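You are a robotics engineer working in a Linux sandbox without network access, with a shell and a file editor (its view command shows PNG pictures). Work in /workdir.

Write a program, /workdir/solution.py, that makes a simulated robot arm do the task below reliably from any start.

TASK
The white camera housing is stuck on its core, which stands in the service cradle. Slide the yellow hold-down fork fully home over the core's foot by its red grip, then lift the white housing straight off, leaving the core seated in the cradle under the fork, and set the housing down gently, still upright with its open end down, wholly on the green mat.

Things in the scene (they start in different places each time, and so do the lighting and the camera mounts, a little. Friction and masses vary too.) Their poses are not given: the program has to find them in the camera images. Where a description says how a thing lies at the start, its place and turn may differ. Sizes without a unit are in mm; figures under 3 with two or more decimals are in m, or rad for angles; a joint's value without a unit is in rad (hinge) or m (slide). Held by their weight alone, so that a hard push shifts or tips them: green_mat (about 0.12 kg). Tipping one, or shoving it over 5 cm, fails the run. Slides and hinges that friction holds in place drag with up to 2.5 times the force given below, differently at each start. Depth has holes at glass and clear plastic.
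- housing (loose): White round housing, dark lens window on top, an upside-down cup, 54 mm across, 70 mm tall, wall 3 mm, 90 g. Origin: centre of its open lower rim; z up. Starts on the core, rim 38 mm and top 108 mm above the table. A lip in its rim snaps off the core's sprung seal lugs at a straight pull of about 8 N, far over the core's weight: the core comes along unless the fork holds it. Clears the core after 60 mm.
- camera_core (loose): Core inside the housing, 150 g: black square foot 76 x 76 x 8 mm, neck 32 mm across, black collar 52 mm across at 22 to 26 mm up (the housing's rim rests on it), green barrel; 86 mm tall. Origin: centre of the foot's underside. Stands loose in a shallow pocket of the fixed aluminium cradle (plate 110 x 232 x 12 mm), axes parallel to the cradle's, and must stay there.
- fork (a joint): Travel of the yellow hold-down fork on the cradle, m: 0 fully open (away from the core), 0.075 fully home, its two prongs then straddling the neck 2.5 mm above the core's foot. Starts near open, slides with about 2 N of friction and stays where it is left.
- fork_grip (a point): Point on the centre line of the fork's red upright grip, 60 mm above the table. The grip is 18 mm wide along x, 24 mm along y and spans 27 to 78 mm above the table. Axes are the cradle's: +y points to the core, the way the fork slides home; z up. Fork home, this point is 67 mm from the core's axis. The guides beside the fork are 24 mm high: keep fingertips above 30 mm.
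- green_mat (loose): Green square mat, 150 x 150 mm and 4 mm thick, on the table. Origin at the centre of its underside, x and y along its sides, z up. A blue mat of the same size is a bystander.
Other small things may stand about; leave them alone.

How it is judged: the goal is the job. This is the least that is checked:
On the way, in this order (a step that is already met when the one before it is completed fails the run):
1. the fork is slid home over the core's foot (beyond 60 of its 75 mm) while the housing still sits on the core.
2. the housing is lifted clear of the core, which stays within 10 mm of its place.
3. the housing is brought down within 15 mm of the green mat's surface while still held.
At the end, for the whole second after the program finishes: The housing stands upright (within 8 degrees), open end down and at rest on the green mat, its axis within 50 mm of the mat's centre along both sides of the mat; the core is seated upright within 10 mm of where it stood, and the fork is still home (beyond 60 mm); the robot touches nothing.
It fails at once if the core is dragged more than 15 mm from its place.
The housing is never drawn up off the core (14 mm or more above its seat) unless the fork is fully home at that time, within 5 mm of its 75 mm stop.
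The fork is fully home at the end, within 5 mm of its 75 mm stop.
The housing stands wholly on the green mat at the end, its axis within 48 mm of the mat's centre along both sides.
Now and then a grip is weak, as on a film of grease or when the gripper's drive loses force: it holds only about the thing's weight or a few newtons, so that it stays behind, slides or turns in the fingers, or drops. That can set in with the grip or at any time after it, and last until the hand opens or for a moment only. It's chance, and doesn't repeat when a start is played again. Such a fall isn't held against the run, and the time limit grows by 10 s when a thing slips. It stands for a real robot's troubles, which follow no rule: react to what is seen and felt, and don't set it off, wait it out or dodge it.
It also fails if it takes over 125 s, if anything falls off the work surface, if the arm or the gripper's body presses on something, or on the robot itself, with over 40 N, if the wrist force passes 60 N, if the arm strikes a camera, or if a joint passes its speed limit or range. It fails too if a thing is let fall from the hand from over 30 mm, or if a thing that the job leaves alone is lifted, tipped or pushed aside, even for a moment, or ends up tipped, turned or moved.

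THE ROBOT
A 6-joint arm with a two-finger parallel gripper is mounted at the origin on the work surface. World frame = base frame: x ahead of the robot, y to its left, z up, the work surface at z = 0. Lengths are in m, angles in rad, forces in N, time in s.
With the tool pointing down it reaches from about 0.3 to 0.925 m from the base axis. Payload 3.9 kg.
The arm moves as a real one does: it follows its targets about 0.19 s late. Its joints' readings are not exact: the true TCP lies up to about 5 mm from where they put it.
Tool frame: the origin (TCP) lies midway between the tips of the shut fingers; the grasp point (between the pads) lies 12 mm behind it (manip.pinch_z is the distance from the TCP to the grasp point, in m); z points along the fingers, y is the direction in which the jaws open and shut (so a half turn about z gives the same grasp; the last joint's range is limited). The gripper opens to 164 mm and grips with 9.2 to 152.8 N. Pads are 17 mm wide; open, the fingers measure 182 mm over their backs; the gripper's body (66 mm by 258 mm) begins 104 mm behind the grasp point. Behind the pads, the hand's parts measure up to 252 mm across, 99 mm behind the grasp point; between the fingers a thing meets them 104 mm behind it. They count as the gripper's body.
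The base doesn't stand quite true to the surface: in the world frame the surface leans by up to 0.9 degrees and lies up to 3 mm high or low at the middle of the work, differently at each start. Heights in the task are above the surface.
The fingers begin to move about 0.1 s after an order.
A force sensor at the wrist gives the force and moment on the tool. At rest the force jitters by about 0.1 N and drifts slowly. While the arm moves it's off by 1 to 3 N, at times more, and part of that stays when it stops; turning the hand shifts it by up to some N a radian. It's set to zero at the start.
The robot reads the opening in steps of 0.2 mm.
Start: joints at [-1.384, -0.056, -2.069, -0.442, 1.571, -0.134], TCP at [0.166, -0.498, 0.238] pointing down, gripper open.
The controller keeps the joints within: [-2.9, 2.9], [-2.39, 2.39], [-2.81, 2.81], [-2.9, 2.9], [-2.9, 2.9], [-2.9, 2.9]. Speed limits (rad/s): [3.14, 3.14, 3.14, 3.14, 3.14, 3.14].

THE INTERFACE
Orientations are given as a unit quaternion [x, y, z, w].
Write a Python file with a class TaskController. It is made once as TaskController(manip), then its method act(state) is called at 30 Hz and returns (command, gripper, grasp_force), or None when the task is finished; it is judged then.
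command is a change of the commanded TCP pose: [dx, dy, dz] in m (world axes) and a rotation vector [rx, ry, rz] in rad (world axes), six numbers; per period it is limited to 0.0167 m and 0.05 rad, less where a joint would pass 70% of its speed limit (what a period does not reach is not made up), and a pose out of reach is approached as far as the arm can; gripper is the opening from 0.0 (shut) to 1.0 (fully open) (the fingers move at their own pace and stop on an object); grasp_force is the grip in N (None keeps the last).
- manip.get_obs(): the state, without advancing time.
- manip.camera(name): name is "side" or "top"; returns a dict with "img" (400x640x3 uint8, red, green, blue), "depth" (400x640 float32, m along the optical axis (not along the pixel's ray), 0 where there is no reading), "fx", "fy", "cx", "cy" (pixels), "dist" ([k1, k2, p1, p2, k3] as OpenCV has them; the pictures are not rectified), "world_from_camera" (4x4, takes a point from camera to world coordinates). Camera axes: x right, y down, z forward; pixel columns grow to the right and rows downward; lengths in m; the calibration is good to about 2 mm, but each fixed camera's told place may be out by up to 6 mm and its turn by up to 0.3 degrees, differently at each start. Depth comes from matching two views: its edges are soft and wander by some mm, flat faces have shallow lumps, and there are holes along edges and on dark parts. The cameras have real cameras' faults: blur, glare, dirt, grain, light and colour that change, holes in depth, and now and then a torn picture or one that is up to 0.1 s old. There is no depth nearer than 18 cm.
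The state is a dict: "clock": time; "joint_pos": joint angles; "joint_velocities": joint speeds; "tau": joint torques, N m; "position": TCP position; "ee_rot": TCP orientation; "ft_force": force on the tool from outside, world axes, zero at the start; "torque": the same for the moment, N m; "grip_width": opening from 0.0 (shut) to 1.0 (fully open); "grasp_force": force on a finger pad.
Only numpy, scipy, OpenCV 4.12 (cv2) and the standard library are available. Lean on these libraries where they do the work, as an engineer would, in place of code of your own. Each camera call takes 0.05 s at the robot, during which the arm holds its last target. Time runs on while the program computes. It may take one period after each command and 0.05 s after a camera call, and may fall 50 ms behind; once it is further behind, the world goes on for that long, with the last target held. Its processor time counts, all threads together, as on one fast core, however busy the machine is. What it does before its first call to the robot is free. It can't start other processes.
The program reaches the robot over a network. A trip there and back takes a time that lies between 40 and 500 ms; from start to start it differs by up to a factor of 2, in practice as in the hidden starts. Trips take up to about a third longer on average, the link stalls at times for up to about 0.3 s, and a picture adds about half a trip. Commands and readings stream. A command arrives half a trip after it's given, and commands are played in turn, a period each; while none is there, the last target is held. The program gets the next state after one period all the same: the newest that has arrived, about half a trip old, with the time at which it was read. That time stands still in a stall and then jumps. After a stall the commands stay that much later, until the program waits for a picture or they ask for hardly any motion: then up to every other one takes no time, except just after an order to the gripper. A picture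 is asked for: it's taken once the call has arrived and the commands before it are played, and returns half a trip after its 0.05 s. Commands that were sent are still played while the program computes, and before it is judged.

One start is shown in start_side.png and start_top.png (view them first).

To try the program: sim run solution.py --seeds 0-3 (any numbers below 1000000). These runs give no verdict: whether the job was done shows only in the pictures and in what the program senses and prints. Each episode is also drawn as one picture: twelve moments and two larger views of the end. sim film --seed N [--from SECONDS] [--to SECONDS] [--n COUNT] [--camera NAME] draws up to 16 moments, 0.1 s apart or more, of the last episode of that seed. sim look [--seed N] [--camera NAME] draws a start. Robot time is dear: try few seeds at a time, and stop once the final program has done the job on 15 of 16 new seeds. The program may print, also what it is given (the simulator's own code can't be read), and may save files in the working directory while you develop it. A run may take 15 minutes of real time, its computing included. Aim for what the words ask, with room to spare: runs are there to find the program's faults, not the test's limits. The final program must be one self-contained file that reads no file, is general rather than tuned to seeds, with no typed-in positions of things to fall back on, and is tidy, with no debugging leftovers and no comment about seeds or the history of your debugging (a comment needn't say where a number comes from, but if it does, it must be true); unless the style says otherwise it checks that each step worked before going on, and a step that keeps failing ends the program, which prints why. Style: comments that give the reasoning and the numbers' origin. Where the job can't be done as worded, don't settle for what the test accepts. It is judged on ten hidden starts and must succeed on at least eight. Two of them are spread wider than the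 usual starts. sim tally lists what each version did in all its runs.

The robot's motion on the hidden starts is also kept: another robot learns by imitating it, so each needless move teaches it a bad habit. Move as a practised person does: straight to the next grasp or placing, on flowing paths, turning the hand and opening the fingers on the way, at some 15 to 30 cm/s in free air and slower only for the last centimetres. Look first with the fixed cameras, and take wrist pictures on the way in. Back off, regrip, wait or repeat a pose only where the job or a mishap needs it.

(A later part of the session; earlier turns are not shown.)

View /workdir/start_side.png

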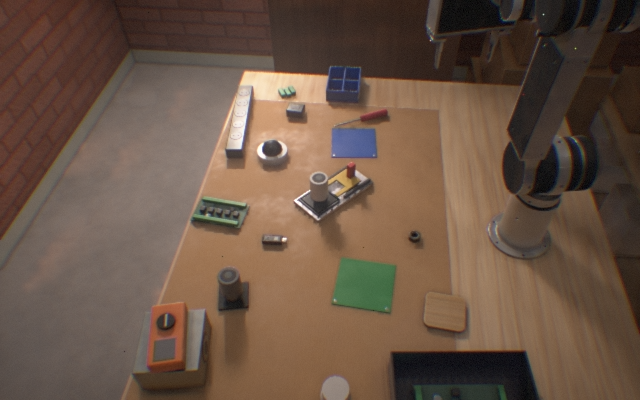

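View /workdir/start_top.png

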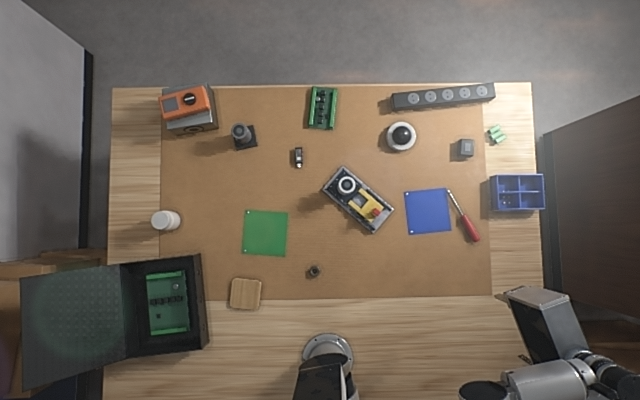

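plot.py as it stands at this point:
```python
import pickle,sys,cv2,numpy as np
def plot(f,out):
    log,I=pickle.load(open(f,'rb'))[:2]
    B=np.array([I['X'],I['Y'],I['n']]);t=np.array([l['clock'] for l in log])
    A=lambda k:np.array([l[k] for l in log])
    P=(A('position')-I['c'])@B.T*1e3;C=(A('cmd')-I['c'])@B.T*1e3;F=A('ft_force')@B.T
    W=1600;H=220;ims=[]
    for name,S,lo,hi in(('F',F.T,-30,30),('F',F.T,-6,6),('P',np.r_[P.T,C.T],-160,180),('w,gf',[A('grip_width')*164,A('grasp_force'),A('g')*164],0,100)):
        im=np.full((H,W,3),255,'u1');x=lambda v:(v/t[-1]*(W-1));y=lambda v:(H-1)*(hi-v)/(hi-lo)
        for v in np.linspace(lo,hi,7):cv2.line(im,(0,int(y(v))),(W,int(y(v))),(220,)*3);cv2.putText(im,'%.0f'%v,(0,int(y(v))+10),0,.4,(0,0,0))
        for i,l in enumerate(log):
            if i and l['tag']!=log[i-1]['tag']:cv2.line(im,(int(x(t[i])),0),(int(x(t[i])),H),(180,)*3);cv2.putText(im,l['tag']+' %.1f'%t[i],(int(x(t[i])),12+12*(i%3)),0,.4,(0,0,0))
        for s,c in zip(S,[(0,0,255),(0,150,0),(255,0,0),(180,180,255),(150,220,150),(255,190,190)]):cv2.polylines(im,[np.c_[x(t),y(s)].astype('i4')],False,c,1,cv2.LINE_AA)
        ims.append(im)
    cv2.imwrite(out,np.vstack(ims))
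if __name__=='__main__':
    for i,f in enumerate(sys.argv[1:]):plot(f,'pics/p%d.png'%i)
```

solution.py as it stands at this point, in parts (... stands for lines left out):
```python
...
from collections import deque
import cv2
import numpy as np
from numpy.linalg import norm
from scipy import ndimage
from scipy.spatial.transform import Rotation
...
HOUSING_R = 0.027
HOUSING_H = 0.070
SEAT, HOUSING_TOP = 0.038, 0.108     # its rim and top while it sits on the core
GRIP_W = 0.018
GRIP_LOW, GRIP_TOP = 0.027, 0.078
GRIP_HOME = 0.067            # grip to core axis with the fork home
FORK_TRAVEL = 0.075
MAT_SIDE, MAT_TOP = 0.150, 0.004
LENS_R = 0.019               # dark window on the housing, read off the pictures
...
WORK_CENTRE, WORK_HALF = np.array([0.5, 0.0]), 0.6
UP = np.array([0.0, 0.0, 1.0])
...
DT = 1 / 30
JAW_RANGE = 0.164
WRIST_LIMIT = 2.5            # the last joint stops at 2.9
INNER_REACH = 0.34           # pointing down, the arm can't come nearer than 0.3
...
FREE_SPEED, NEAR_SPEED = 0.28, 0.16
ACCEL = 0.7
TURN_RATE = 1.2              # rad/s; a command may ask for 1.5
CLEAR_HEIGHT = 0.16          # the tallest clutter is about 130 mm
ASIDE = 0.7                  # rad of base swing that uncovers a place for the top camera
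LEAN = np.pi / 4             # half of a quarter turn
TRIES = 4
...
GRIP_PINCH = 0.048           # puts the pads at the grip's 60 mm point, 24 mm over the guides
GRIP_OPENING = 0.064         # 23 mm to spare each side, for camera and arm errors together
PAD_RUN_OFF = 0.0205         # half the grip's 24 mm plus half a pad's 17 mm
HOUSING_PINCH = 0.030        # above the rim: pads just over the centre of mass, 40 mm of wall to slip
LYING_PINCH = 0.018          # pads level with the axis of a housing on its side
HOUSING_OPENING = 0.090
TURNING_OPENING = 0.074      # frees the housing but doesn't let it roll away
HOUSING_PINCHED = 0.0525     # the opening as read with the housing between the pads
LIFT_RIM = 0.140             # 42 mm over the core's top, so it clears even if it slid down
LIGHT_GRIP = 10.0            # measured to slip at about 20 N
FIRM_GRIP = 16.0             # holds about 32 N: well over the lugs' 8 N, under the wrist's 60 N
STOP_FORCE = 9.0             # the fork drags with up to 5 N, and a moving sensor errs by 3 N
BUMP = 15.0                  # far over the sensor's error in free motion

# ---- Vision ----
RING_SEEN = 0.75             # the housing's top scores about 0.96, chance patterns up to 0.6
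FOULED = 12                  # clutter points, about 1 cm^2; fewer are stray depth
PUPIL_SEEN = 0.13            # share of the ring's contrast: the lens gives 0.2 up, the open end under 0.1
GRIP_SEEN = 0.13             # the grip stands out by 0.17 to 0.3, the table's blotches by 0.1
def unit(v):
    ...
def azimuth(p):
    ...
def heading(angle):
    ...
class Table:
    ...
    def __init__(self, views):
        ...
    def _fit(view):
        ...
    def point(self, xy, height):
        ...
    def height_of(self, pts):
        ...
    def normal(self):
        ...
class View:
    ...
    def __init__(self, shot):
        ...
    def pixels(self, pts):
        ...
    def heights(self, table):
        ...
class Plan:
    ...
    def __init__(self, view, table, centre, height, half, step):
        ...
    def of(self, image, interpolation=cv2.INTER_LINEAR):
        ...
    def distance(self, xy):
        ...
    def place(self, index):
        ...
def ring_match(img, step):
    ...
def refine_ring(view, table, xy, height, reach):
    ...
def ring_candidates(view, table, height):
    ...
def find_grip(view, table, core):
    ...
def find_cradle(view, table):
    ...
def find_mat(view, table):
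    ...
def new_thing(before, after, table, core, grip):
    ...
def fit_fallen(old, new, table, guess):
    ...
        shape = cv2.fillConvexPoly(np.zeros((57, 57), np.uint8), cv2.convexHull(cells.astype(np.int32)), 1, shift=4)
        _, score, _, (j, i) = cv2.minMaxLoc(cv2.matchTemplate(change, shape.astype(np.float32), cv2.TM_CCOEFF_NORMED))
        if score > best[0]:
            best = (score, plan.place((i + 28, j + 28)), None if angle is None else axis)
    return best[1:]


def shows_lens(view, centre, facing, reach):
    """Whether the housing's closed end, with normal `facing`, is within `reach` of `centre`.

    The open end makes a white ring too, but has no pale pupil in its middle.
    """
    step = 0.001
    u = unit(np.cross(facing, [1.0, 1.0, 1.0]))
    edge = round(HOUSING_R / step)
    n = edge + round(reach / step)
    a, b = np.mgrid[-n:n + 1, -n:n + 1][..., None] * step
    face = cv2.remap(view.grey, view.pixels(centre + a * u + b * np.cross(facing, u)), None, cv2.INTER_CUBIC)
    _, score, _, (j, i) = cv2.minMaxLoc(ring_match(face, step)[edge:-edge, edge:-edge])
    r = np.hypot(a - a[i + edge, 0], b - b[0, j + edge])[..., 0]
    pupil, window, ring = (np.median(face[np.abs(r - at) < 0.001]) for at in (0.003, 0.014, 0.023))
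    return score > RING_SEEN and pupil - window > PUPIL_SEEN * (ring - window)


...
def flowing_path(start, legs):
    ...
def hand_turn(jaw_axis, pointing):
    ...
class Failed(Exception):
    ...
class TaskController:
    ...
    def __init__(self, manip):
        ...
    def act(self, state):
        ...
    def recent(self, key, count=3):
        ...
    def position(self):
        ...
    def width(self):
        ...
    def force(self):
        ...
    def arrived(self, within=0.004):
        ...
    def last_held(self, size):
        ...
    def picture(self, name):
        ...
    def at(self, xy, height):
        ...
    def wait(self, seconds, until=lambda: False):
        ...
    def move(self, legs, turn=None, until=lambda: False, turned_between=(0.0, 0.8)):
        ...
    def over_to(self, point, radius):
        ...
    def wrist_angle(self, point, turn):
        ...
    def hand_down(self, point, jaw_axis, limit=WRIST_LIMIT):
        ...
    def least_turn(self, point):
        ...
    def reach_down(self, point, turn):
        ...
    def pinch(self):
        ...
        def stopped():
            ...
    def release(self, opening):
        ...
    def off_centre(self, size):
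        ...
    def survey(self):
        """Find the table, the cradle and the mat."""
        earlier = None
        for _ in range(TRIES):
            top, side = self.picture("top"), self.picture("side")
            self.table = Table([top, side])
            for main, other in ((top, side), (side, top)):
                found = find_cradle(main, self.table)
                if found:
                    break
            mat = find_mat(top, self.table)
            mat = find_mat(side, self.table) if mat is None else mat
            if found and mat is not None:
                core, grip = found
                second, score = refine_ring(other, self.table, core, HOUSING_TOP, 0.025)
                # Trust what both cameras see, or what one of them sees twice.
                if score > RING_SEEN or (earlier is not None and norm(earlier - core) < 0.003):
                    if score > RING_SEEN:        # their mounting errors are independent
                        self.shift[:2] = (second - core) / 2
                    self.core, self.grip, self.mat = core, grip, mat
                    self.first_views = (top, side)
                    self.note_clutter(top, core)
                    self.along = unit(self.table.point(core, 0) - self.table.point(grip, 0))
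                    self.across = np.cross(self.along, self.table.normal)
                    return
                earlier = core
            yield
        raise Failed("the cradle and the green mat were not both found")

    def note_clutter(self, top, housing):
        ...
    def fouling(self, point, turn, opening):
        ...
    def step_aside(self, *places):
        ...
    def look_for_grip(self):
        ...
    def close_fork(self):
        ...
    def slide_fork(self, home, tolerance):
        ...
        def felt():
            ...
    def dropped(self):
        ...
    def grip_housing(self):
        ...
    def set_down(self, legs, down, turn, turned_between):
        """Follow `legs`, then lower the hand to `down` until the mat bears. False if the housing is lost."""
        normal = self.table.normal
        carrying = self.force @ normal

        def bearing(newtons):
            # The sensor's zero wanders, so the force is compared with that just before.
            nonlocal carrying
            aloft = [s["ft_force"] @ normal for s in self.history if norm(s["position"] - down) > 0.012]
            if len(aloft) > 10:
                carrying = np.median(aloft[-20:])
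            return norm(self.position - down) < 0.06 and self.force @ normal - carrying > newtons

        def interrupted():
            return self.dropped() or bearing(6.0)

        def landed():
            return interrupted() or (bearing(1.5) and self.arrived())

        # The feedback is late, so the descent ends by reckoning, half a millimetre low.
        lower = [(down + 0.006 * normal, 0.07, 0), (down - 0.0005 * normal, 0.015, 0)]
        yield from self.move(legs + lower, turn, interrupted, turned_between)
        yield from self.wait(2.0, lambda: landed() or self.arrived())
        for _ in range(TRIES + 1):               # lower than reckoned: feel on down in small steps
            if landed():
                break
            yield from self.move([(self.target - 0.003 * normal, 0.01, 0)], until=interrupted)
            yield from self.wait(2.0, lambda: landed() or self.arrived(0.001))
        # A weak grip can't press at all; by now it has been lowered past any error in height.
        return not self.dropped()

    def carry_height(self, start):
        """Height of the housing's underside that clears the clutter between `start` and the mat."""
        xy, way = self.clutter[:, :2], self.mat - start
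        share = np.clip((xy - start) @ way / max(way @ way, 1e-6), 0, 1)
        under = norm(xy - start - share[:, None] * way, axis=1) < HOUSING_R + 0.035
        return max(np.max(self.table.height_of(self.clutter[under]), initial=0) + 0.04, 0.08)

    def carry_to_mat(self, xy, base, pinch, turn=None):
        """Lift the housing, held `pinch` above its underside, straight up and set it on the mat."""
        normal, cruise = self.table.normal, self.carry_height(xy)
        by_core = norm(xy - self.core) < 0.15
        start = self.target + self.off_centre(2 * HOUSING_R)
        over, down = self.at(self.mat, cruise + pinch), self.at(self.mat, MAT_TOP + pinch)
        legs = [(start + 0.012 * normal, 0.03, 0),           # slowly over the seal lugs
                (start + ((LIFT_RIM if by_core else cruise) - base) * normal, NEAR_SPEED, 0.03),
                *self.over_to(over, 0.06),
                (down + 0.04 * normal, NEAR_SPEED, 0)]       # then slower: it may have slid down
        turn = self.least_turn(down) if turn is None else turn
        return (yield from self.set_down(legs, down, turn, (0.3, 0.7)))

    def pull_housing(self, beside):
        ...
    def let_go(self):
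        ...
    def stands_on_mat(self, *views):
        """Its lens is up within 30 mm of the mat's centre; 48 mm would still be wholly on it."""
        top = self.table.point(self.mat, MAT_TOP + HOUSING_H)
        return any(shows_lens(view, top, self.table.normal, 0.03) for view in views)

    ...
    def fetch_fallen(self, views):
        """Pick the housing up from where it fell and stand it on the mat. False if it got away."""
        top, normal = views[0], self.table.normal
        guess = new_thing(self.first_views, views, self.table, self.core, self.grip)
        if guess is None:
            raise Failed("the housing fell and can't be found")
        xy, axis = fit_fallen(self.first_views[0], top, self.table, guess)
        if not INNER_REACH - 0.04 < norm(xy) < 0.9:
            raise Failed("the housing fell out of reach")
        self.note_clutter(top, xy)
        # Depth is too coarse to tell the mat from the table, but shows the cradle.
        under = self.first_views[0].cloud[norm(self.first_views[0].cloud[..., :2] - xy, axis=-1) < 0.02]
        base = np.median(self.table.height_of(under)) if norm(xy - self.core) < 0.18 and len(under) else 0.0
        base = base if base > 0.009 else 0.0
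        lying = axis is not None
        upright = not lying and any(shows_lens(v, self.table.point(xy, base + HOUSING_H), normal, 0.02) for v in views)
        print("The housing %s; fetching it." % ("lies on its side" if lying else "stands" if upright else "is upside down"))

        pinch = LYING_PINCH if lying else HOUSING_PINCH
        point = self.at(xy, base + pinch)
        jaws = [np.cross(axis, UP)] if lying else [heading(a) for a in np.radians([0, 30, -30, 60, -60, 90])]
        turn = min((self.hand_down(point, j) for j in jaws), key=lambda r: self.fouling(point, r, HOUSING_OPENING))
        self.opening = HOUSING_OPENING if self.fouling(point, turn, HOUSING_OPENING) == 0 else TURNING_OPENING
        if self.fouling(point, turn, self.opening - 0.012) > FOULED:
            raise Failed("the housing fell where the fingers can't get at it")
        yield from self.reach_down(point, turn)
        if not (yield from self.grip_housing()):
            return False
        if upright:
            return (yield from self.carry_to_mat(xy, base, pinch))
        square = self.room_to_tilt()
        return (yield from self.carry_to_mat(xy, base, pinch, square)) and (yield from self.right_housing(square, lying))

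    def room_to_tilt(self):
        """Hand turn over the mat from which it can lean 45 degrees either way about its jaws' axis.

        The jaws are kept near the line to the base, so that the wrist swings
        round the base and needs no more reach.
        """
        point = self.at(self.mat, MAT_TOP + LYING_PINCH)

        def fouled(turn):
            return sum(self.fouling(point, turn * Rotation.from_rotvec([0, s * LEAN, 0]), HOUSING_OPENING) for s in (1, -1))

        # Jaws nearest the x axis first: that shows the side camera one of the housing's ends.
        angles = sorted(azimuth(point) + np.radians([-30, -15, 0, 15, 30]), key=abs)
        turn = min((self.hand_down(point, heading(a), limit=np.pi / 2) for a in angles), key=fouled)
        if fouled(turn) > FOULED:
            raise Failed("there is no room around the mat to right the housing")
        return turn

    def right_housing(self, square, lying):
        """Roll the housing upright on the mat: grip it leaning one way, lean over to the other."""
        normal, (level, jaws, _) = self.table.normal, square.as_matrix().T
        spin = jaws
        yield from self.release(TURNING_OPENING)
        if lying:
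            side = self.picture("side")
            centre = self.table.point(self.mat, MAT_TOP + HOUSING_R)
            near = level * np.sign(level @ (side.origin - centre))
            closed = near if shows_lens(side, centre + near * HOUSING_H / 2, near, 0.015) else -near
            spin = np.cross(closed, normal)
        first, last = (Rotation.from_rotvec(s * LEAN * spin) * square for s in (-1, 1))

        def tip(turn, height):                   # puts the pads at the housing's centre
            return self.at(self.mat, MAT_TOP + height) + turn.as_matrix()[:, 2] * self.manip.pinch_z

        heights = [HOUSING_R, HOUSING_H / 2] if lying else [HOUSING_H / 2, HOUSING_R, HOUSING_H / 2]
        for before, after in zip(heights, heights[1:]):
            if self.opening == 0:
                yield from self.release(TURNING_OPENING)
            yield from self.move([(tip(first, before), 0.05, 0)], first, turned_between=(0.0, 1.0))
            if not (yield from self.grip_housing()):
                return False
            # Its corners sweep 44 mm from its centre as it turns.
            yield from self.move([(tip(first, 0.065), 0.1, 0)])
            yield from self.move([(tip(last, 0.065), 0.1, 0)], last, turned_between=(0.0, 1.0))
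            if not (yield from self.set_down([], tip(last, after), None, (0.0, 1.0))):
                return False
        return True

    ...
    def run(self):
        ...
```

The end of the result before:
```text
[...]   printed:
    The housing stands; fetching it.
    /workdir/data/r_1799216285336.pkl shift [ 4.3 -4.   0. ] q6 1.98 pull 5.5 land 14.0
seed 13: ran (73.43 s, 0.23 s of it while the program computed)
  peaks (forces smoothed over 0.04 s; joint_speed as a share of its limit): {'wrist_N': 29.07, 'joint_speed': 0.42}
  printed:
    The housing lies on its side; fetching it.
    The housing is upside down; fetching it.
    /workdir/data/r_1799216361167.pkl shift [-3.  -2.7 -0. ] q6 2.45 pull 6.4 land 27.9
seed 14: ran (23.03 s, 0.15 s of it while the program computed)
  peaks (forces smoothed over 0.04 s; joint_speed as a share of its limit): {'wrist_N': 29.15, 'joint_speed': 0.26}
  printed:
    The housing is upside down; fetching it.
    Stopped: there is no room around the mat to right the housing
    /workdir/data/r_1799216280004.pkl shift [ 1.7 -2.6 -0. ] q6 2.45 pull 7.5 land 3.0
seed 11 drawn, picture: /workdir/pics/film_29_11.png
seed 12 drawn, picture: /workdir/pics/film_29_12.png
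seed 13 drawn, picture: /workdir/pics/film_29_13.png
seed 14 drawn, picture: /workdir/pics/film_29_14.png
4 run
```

```bash
cd /workdir; python3 plot.py data/r_1799216361167.pkl data/r_1799216291356.pkl; sim film --seed 13 --from 20 --to 73 --n 16
cat > d5.py <<'E'
import pickle,sys,cv2,numpy as np
L,I,p=pickle.load(open(sys.argv[1],'rb'))
R=[cv2.resize(c['img'][100:400,150:450,::-1],None,fx=1.7,fy=1.7) for n,c in p[2:]];R+=[R[0]*0]*(-len(R)%3)
cv2.imwrite('pics/a.png',np.vstack([np.hstack(R[i:i+3]) for i in range(0,len(R),3)]))
print(np.array([l['joint_pos'] for l in L]).min(0),np.array([l['joint_pos'] for l in L]).max(0))
E
python3 d5.py data/r_1799216361167.pkl
```

View /workdir/pics/a.png

View /workdir/pics/p0.png

View /workdir/pics/film_29_13.png

View /workdir/pics/film_29_14.png

```text
picture: /workdir/pics/part_0_13.png
[-1.38420614 -0.30677296 -2.23717176 -1.02004937  0.80280675 -1.79643247] [ 1.12724832  0.76026544 -1.55521341 -0.20399922  2.35159432  2.44636872]
```

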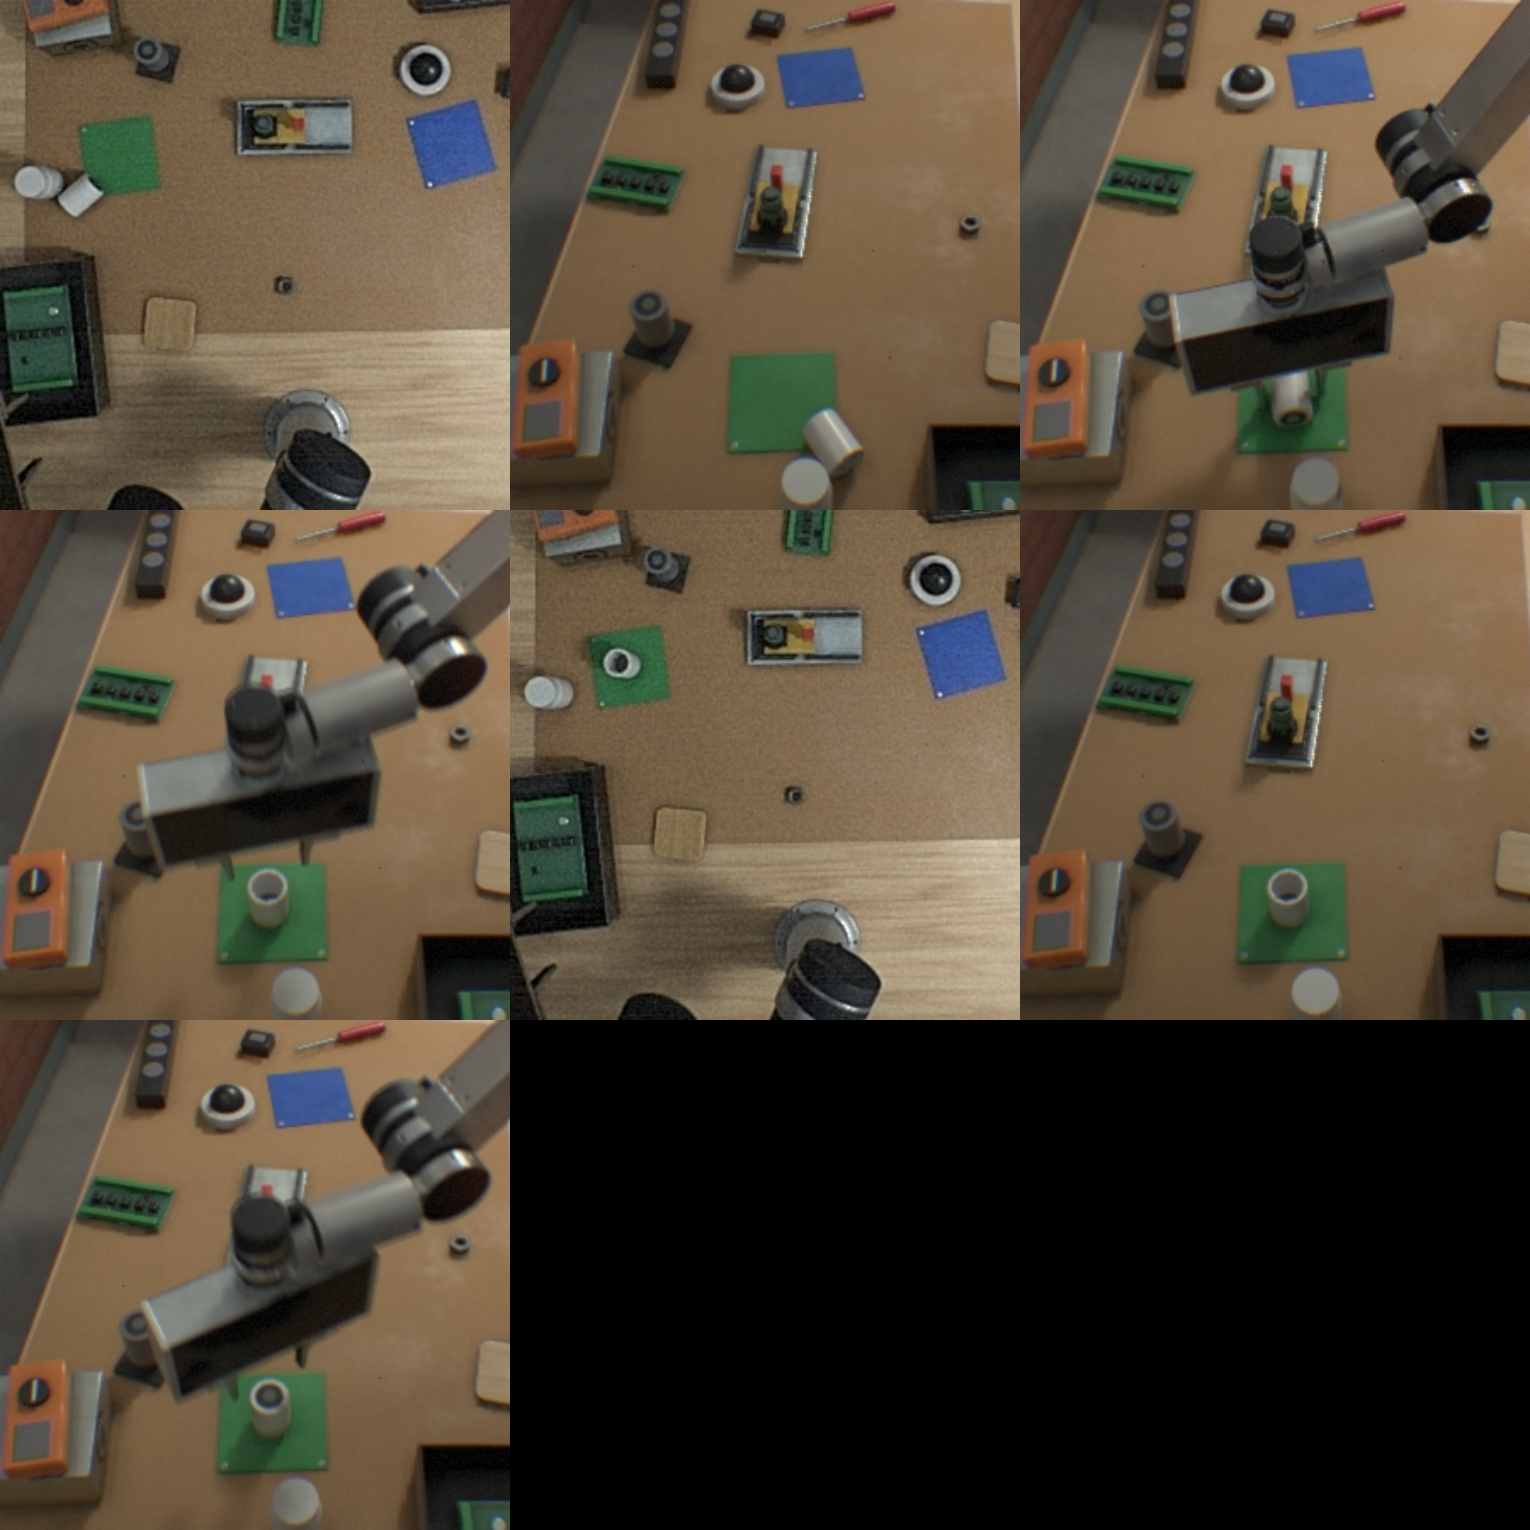

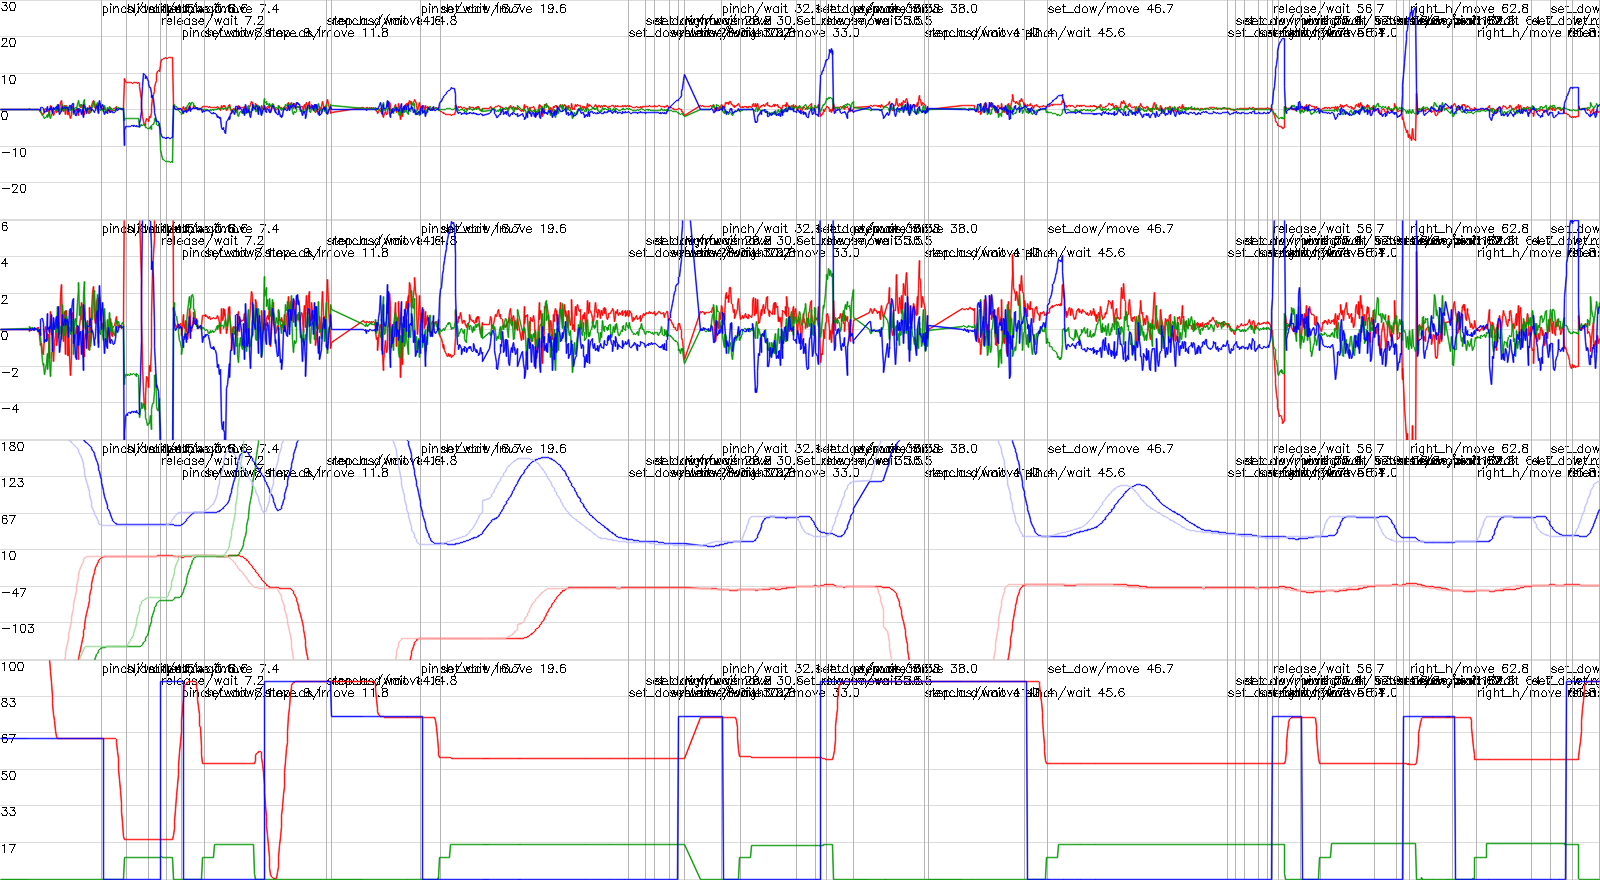

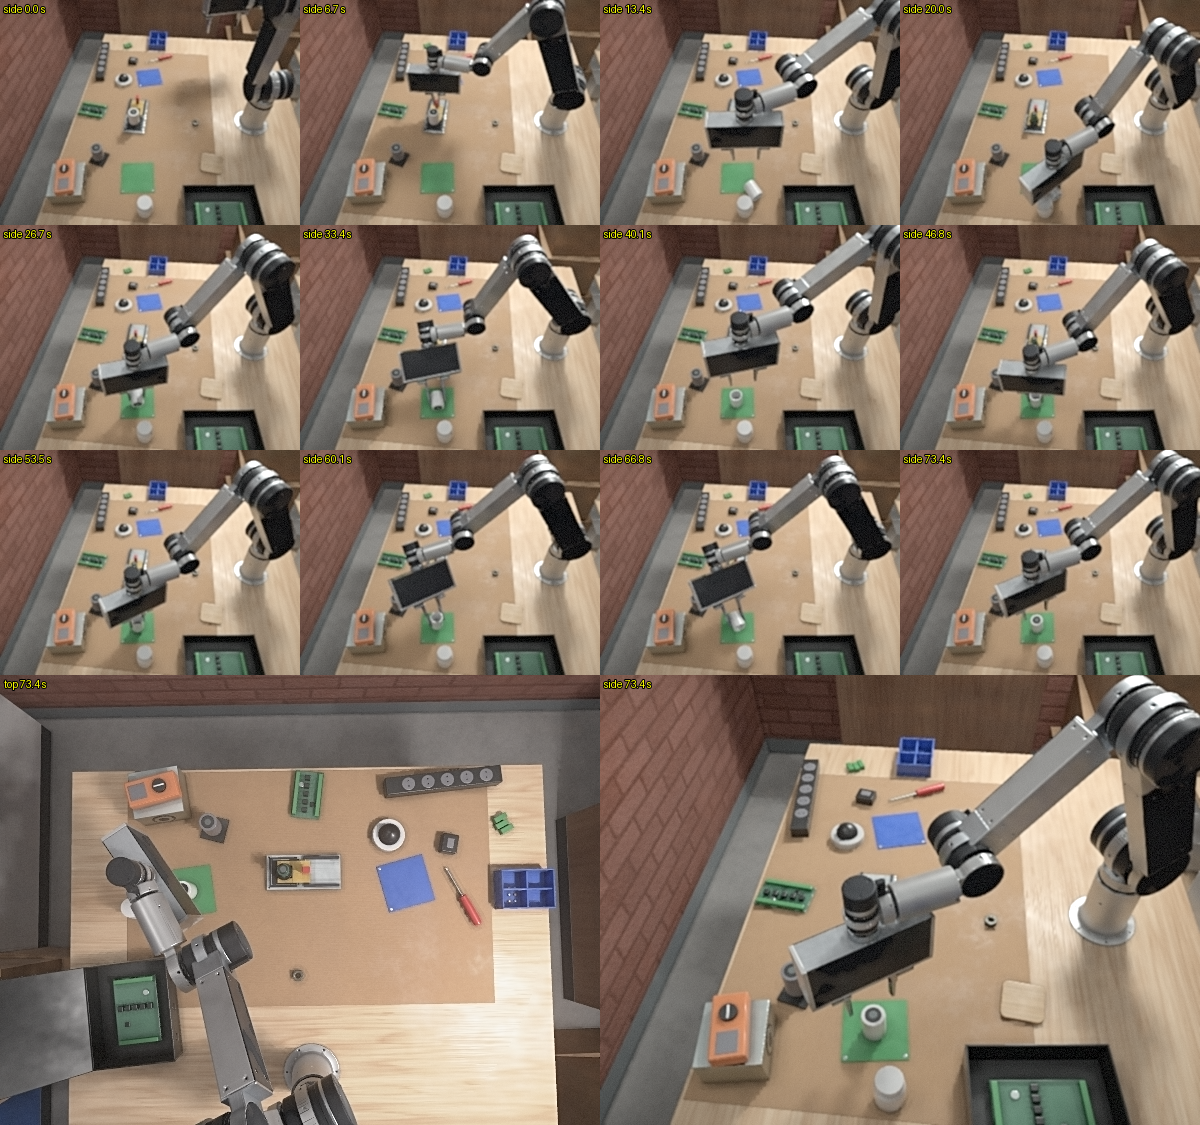

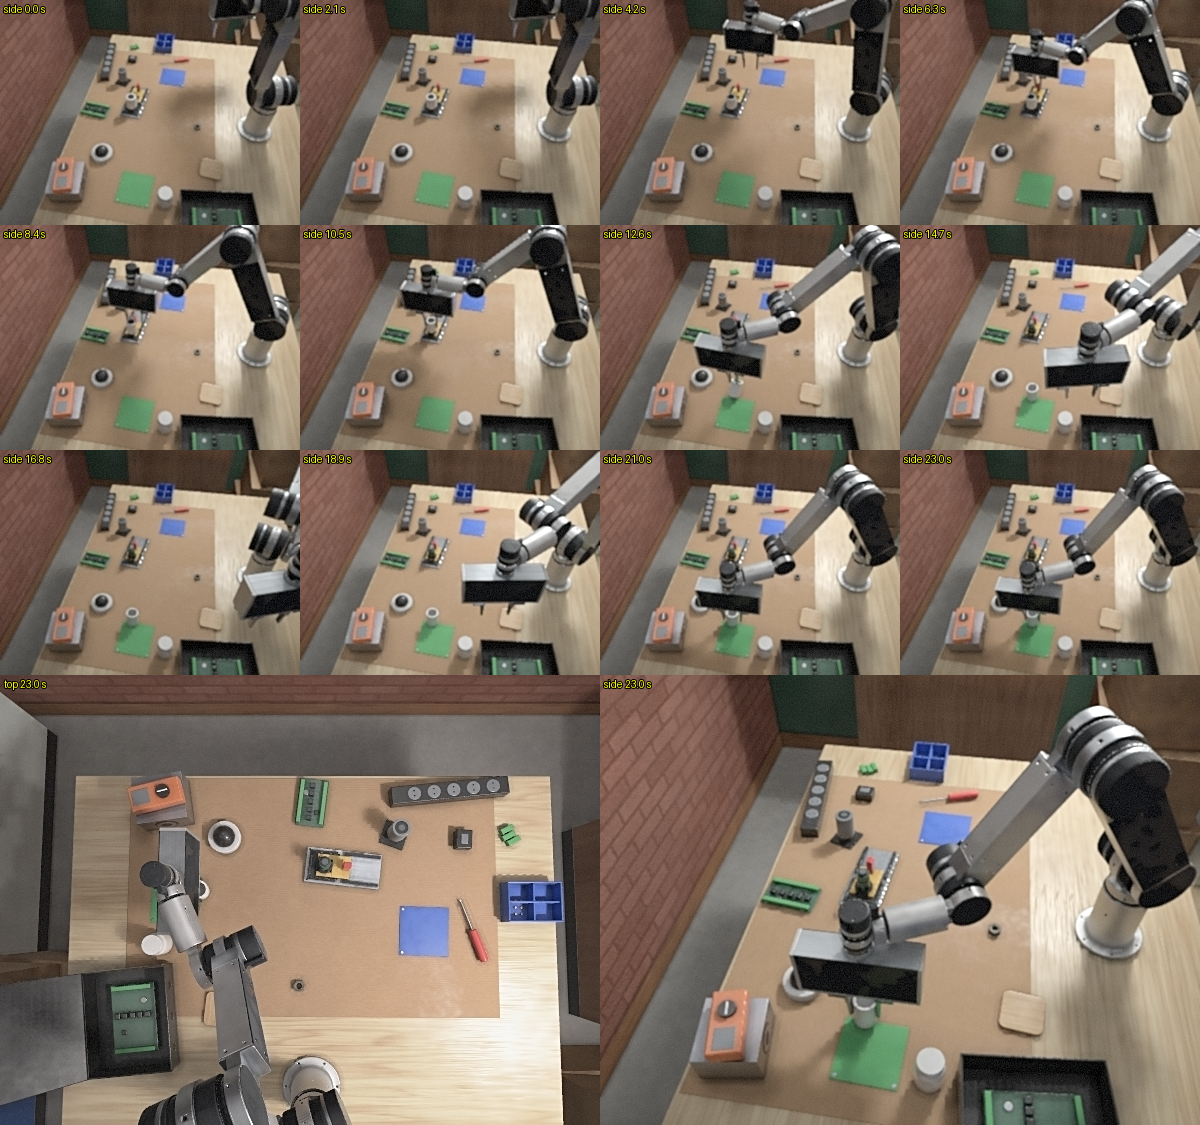

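```bash
cd /workdir; cat > d6.py <<'E'
import pickle,glob
from solution import *
np.set_printoptions(precision=2,suppress=True,linewidth=200)
def feats(view,centre,facing,reach=.015):
    step=.001;u=unit(np.cross(facing,[1.,1,1]));edge=27;n=edge+round(reach/step)
    a,b=np.mgrid[-n:n+1,-n:n+1][...,None]*step
    face=cv2.remap(view.grey,view.pixels(centre+a*u+b*np.cross(facing,u)),None,cv2.INTER_CUBIC)
    r=np.hypot(*np.mgrid[-24:25,-24:25])*step
    t=np.interp(r,[.007,.011,.017,.021],[.5,0,0,1]).astype('f4')
    m=cv2.matchTemplate(face,t,cv2.TM_CCOEFF_NORMED,mask=(r<.024).astype('f4'))[3:-3,3:-3];_,sc,_,(j,i)=cv2.minMaxLoc(m)
    r=np.hypot(a-a[i+edge,0],b-b[0,j+edge])[...,0]
    p,w,g=(np.median(face[np.abs(r-at)<.001]) for at in(.003,.014,.023))
    return cv2.resize(face,(255,255)),'ring %.2f eye %.2f pupil %.2f'%(ring_match(face,step)[27:-27,27:-27].max(),sc,(p-w)/(g-w))
R=[]
L,I,p=pickle.load(open('data/r_1799216361167.pkl','rb'));T=Table([View(p[0][1]),View(p[1][1])]);sd=View(p[4][1])
l=[l for l in L if l['tag'].startswith('right_h')][0];e=Rotation.from_quat(l['ee_rot']).as_matrix()[:,0];e*=np.sign(e[1])
f,t=feats(sd,T.point(I['mat'],.031)+e*.035,e);print(t);R.append(f)
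for f in sorted(glob.glob('data/drop1/r_*')):
    L,I,p=pickle.load(open(f,'rb'));a,s0,b,sd=[View(p[i][1]) for i in(0,1,-4,-3)];T=Table([a,s0]);c=I['core']
    g=new_thing((a,s0),(b,sd),T,c,c-I['Y'][:2]*.067)
    if g is None:continue
    xy,ax=fit_fallen(a,b,T,g)
    if ax is None:f,t=feats(sd,T.point(xy,.072),UP)
    else:e=ax*np.sign(ax@(sd.origin-T.point(xy,0)));f,t=feats(sd,T.point(xy,.027)+e*.035,e)
    print(t,'| closed',feats(s0,T.point(c,.108),UP)[1],feats(a,T.point(c,.108),UP)[1]);R.append(f)
cv2.imwrite('pics/a.png',np.vstack([np.hstack(R[:4]),np.hstack(R[4:])]))
for f in sorted(glob.glob('data/r_*')+glob.glob('data/drop1/r_*')+glob.glob('data/old/r_*')):
    L,I,p=pickle.load(open(f,'rb'));a,s0=[View(p[i][1]) for i in(0,1)];C=TaskController(None);C.table=T=Table([a,s0]);C.note_clutter(a,np.array([9,9]))
    out=[]
    for rad in(0,.025):
        out.append(min(sum(C.fouling(T.point(I['mat']+rad*heading(d)[:2],.022),hand_turn(heading(azimuth(I['mat'])+an),-T.normal)*Rotation.from_rotvec([0,s*LEAN,0]),.09) for s in(1,-1)) for d in np.arange(8)*np.pi/4 for an in np.radians([-30,-15,0,15,30])))
    print(out,end=' ')
E
python3 d6.py
```

View /workdir/pics/a.png

```text
ring 0.75 eye 0.80 pupil 0.58
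ring 0.08 eye 0.06 pupil 0.46 | closed ring 0.94 eye 0.93 pupil 0.46 ring 0.89 eye 0.88 pupil 0.68
ring 0.42 eye 0.45 pupil -0.45 | closed ring 0.93 eye 0.94 pupil 0.20 ring 0.97 eye 0.96 pupil 0.43
ring 0.84 eye 0.86 pupil 0.50 | closed ring 0.97 eye 0.97 pupil 0.42 ring 0.98 eye 0.97 pupil 0.49
ring 0.92 eye 0.88 pupil 0.01 | closed ring 0.96 eye 0.93 pupil 0.25 ring 0.97 eye 0.96 pupil 0.37
ring 0.75 eye 0.71 pupil -0.13 | closed ring 0.96 eye 0.94 pupil 0.24 ring 0.97 eye 0.96 pupil 0.38
ring 0.91 eye 0.87 pupil 0.01 | closed ring 0.97 eye 0.94 pupil 0.34 ring 0.98 eye 0.96 pupil 0.39
ring 0.51 eye 0.53 pupil 0.05 | closed ring 0.92 eye 0.93 pupil 0.21 ring 0.97 eye 0.96 pupil 0.37
[0, 0] [0, 0] [0, 0] [2, 0] [11, 0] [0, 0] [0, 0] [0, 0] [0, 0] [0, 0] [0, 0] [72, 0] [0, 0] [52, 0] [11, 0] [0, 0] [0, 0] [2, 0] 
[ WARN:0@2.344] global loadsave.cpp:1063 imwrite_ Unsupported depth image for selected encoder is fallbacked to CV_8U.
```

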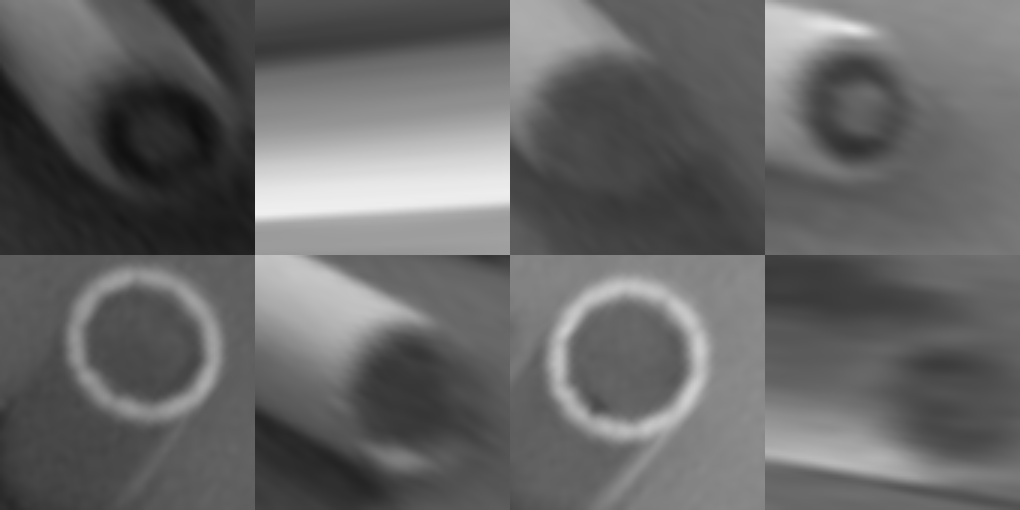

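```bash
cd /workdir; python3 - <<'E'
s=open('solution.py').read()
def rep(a,b,n=1):
    global s
    assert s.count(a)==n,(s.count(a),a);s=s.replace(a,b)
rep("def shows_lens(view, centre, facing, reach):","def shows_lens(view, centre, facing, reach, least=RING_SEEN):")
rep("return score > RING_SEEN and pupil","return score > least and pupil")
rep("closed = near if shows_lens(side, centre + near * HOUSING_H / 2, near, 0.015) else -near",
"""# Seen aslant and in the hand's shade, the ring is fainter than from above.
            closed = near if shows_lens(side, centre + near * HOUSING_H / 2, near, 0.018, least=0.55) else -near""")
rep("self.core, self.grip, self.mat = core, grip, mat\n","self.core, self.grip, self.mat = core, grip, mat\n                    self.spot = mat              # where on the mat the housing goes\n")
rep("way = self.clutter[:, :2], self.mat - start","way = self.clutter[:, :2], self.spot - start")
rep("self.at(self.mat, cruise + pinch), self.at(self.mat, MAT_TOP + pinch)","self.at(self.spot, cruise + pinch), self.at(self.spot, MAT_TOP + pinch + doubt)")
rep("def carry_to_mat(self, xy, base, pinch, turn=None):","def carry_to_mat(self, xy, base, pinch, turn=None, doubt=0.0):")
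rep('''straight up and set it on the mat."""''','''straight up and set it on the mat.

        `doubt` is how much sooner than reckoned it may touch down.
        """''')
rep("(0.3, 0.7)))","(0.3, 0.8)))")
rep('''        """Its lens is up within 30 mm of the mat's centre; 48 mm would still be wholly on it."""
        top = self.table.point(self.mat, MAT_TOP + HOUSING_H)
        return any(shows_lens(view, top, self.table.normal, 0.03) for view in views)''','''        """Whether a view shows it lens up where it was put."""
        top = self.table.point(self.spot, MAT_TOP + HOUSING_H)
        return any(shows_lens(view, top, self.table.normal, 0.02) for view in views)''')
rep('''        for _ in range(TRIES + 1):               # lower than reckoned: feel on down in small steps''','''        for _ in range(8):                       # lower than reckoned: feel on down, some 10 N a step''')
rep("self.target - 0.003 * normal, 0.01, 0","self.target - 0.002 * normal, 0.015, 0")
rep('''        base = base if base > 0.009 else 0.0
''','''        if base < 0.009:
            base = MAT_TOP if norm(xy - self.mat) < 0.6 * MAT_SIDE else 0.0
''')
rep("# Depth is too coarse to tell the mat from the table, but shows the cradle.","# What it rests on: depth shows the cradle, but is too coarse to show the mat.")
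rep('''        yield from self.reach_down(point, turn)
        if not (yield from self.grip_housing()):
            return False
        if upright:
            return (yield from self.carry_to_mat(xy, base, pinch))
        square = self.room_to_tilt()
        return (yield from self.carry_to_mat(xy, base, pinch, square)) and (yield from self.right_housing(square, lying))
''','''        self.spot, jaw_axis = (self.mat, None) if upright else self.room_to_lean()
        yield from self.reach_down(point, turn)
        if not (yield from self.grip_housing()):
            return False
        if upright:
            return (yield from self.carry_to_mat(xy, base, pinch, doubt=DOUBT))
        # Mid range of the last joint, which has to make up for the leaning as well.
        square = self.hand_down(self.at(self.spot, 0), jaw_axis, limit=np.pi / 2)
        if not (yield from self.carry_to_mat(xy, base, pinch, square, DOUBT)):
            return False
        return (yield from self.right_housing(square, lying))
''')
a=s.index("    def room_to_tilt");b=s.index("    def right_housing")
s=s[:a]+'''    def room_to_lean(self):
        """Spot on the mat and jaw axis about which the hand can lean both ways, clear of the clutter.

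        The jaws stay near the line to the base, so that the wrist swings round
        the base and needs little more reach.
        """
        def fouled(choice):
            point, turn = self.at(choice[0], MAT_TOP + LYING_PINCH), hand_turn(choice[1], -self.table.normal)
            leaning = (turn * Rotation.from_rotvec([0, s * LEAN, 0]) for s in (1, -1))
            return sum(self.fouling(point, r, HOUSING_OPENING) for r in leaning)

        # Jaws nearest the x axis first: that shows the side camera one of the housing's ends.
        angles = sorted(azimuth(self.mat) + np.radians([-30, -15, 0, 15, 30]), key=abs)
        spots = [self.mat] + [self.mat + 0.025 * heading(a)[:2] for a in np.radians(np.arange(0, 360, 45))]
        best = min(((spot, heading(a)) for spot in spots for a in angles), key=fouled)
        if fouled(best) > FOULED:
            raise Failed("there is no room around the mat to right the housing")
        return best

'''+s[b:]
rep("centre = self.table.point(self.mat, MAT_TOP + HOUSING_R)","centre = self.table.point(self.spot, MAT_TOP + HOUSING_R)")
rep("return self.at(self.mat, MAT_TOP + height) +","return self.at(self.spot, MAT_TOP + height) +")
rep("tip(last, after), None","tip(last, after + DOUBT), None")
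rep("LIFT_RIM = 0.140 ","DOUBT = 0.005                # a fallen housing's place in the fingers is known to about this\nLIFT_RIM = 0.140 ")
rep('''            if self.opening == 0:
                yield from self.release(TURNING_OPENING)
''','''            yield from self.release(TURNING_OPENING)
''')
rep('''        spin = jaws
        yield from self.release(TURNING_OPENING)
        if lying:
''','''        spin = jaws
        if lying:
''')
open('solution.py','w').write(s)
E
mkdir -p data/drop2; mv data/r_* data/drop2; cat solution.py dbg_tail.py drop_tail.py > drop.py; sim run drop.py --seeds 14-17
```

```text
seed 14: ran (48.14 s, 0.16 s of it while the program computed)
  peaks (forces smoothed over 0.04 s; joint_speed as a share of its limit): {'wrist_N': 29.16, 'joint_speed': 0.38}
  printed:
    The housing is upside down; fetching it.
    /workdir/data/r_1799216558806.pkl shift [ 1.7 -2.6 -0. ] q6 2.45 pull 7.7 land 10.6
seed 15: ran (40.0 s, 0.19 s of it while the program computed)
  peaks (forces smoothed over 0.04 s; joint_speed as a share of its limit): {'wrist_N': 26.26, 'joint_speed': 0.27}
  printed:
    The housing stands; fetching it.
    The housing stands; fetching it.
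    /workdir/data/r_1799216560558.pkl shift [ 3.   1.7 -0. ] q6 2.48 pull 5.9 land 16.9
seed 16: ran (47.77 s, 0.19 s of it while the program computed)
  peaks (forces smoothed over 0.04 s; joint_speed as a share of its limit): {'wrist_N': 21.69, 'joint_speed': 0.38}
  printed:
    The housing is upside down; fetching it.
    /workdir/data/r_1799216545028.pkl shift [ 4.9 -1.2 -0. ] q6 2.50 pull 6.0 land 15.6
seed 17: ran (37.9 s, 0.17 s of it while the program computed)
  peaks (forces smoothed over 0.04 s; joint_speed as a share of its limit): {'wrist_N': 26.15, 'joint_speed': 0.54}
  printed:
    The housing lies on its side; fetching it.
    /workdir/data/r_1799216536268.pkl shift [ 9.5 -3.7  0. ] q6 2.20 pull 6.7 land 20.5
seed 14 drawn, picture: /workdir/pics/film_33_14.png
seed 15 drawn, picture: /workdir/pics/film_33_15.png
seed 16 drawn, picture: /workdir/pics/film_33_16.png
seed 17 drawn, picture: /workdir/pics/film_33_17.png
4 run
```

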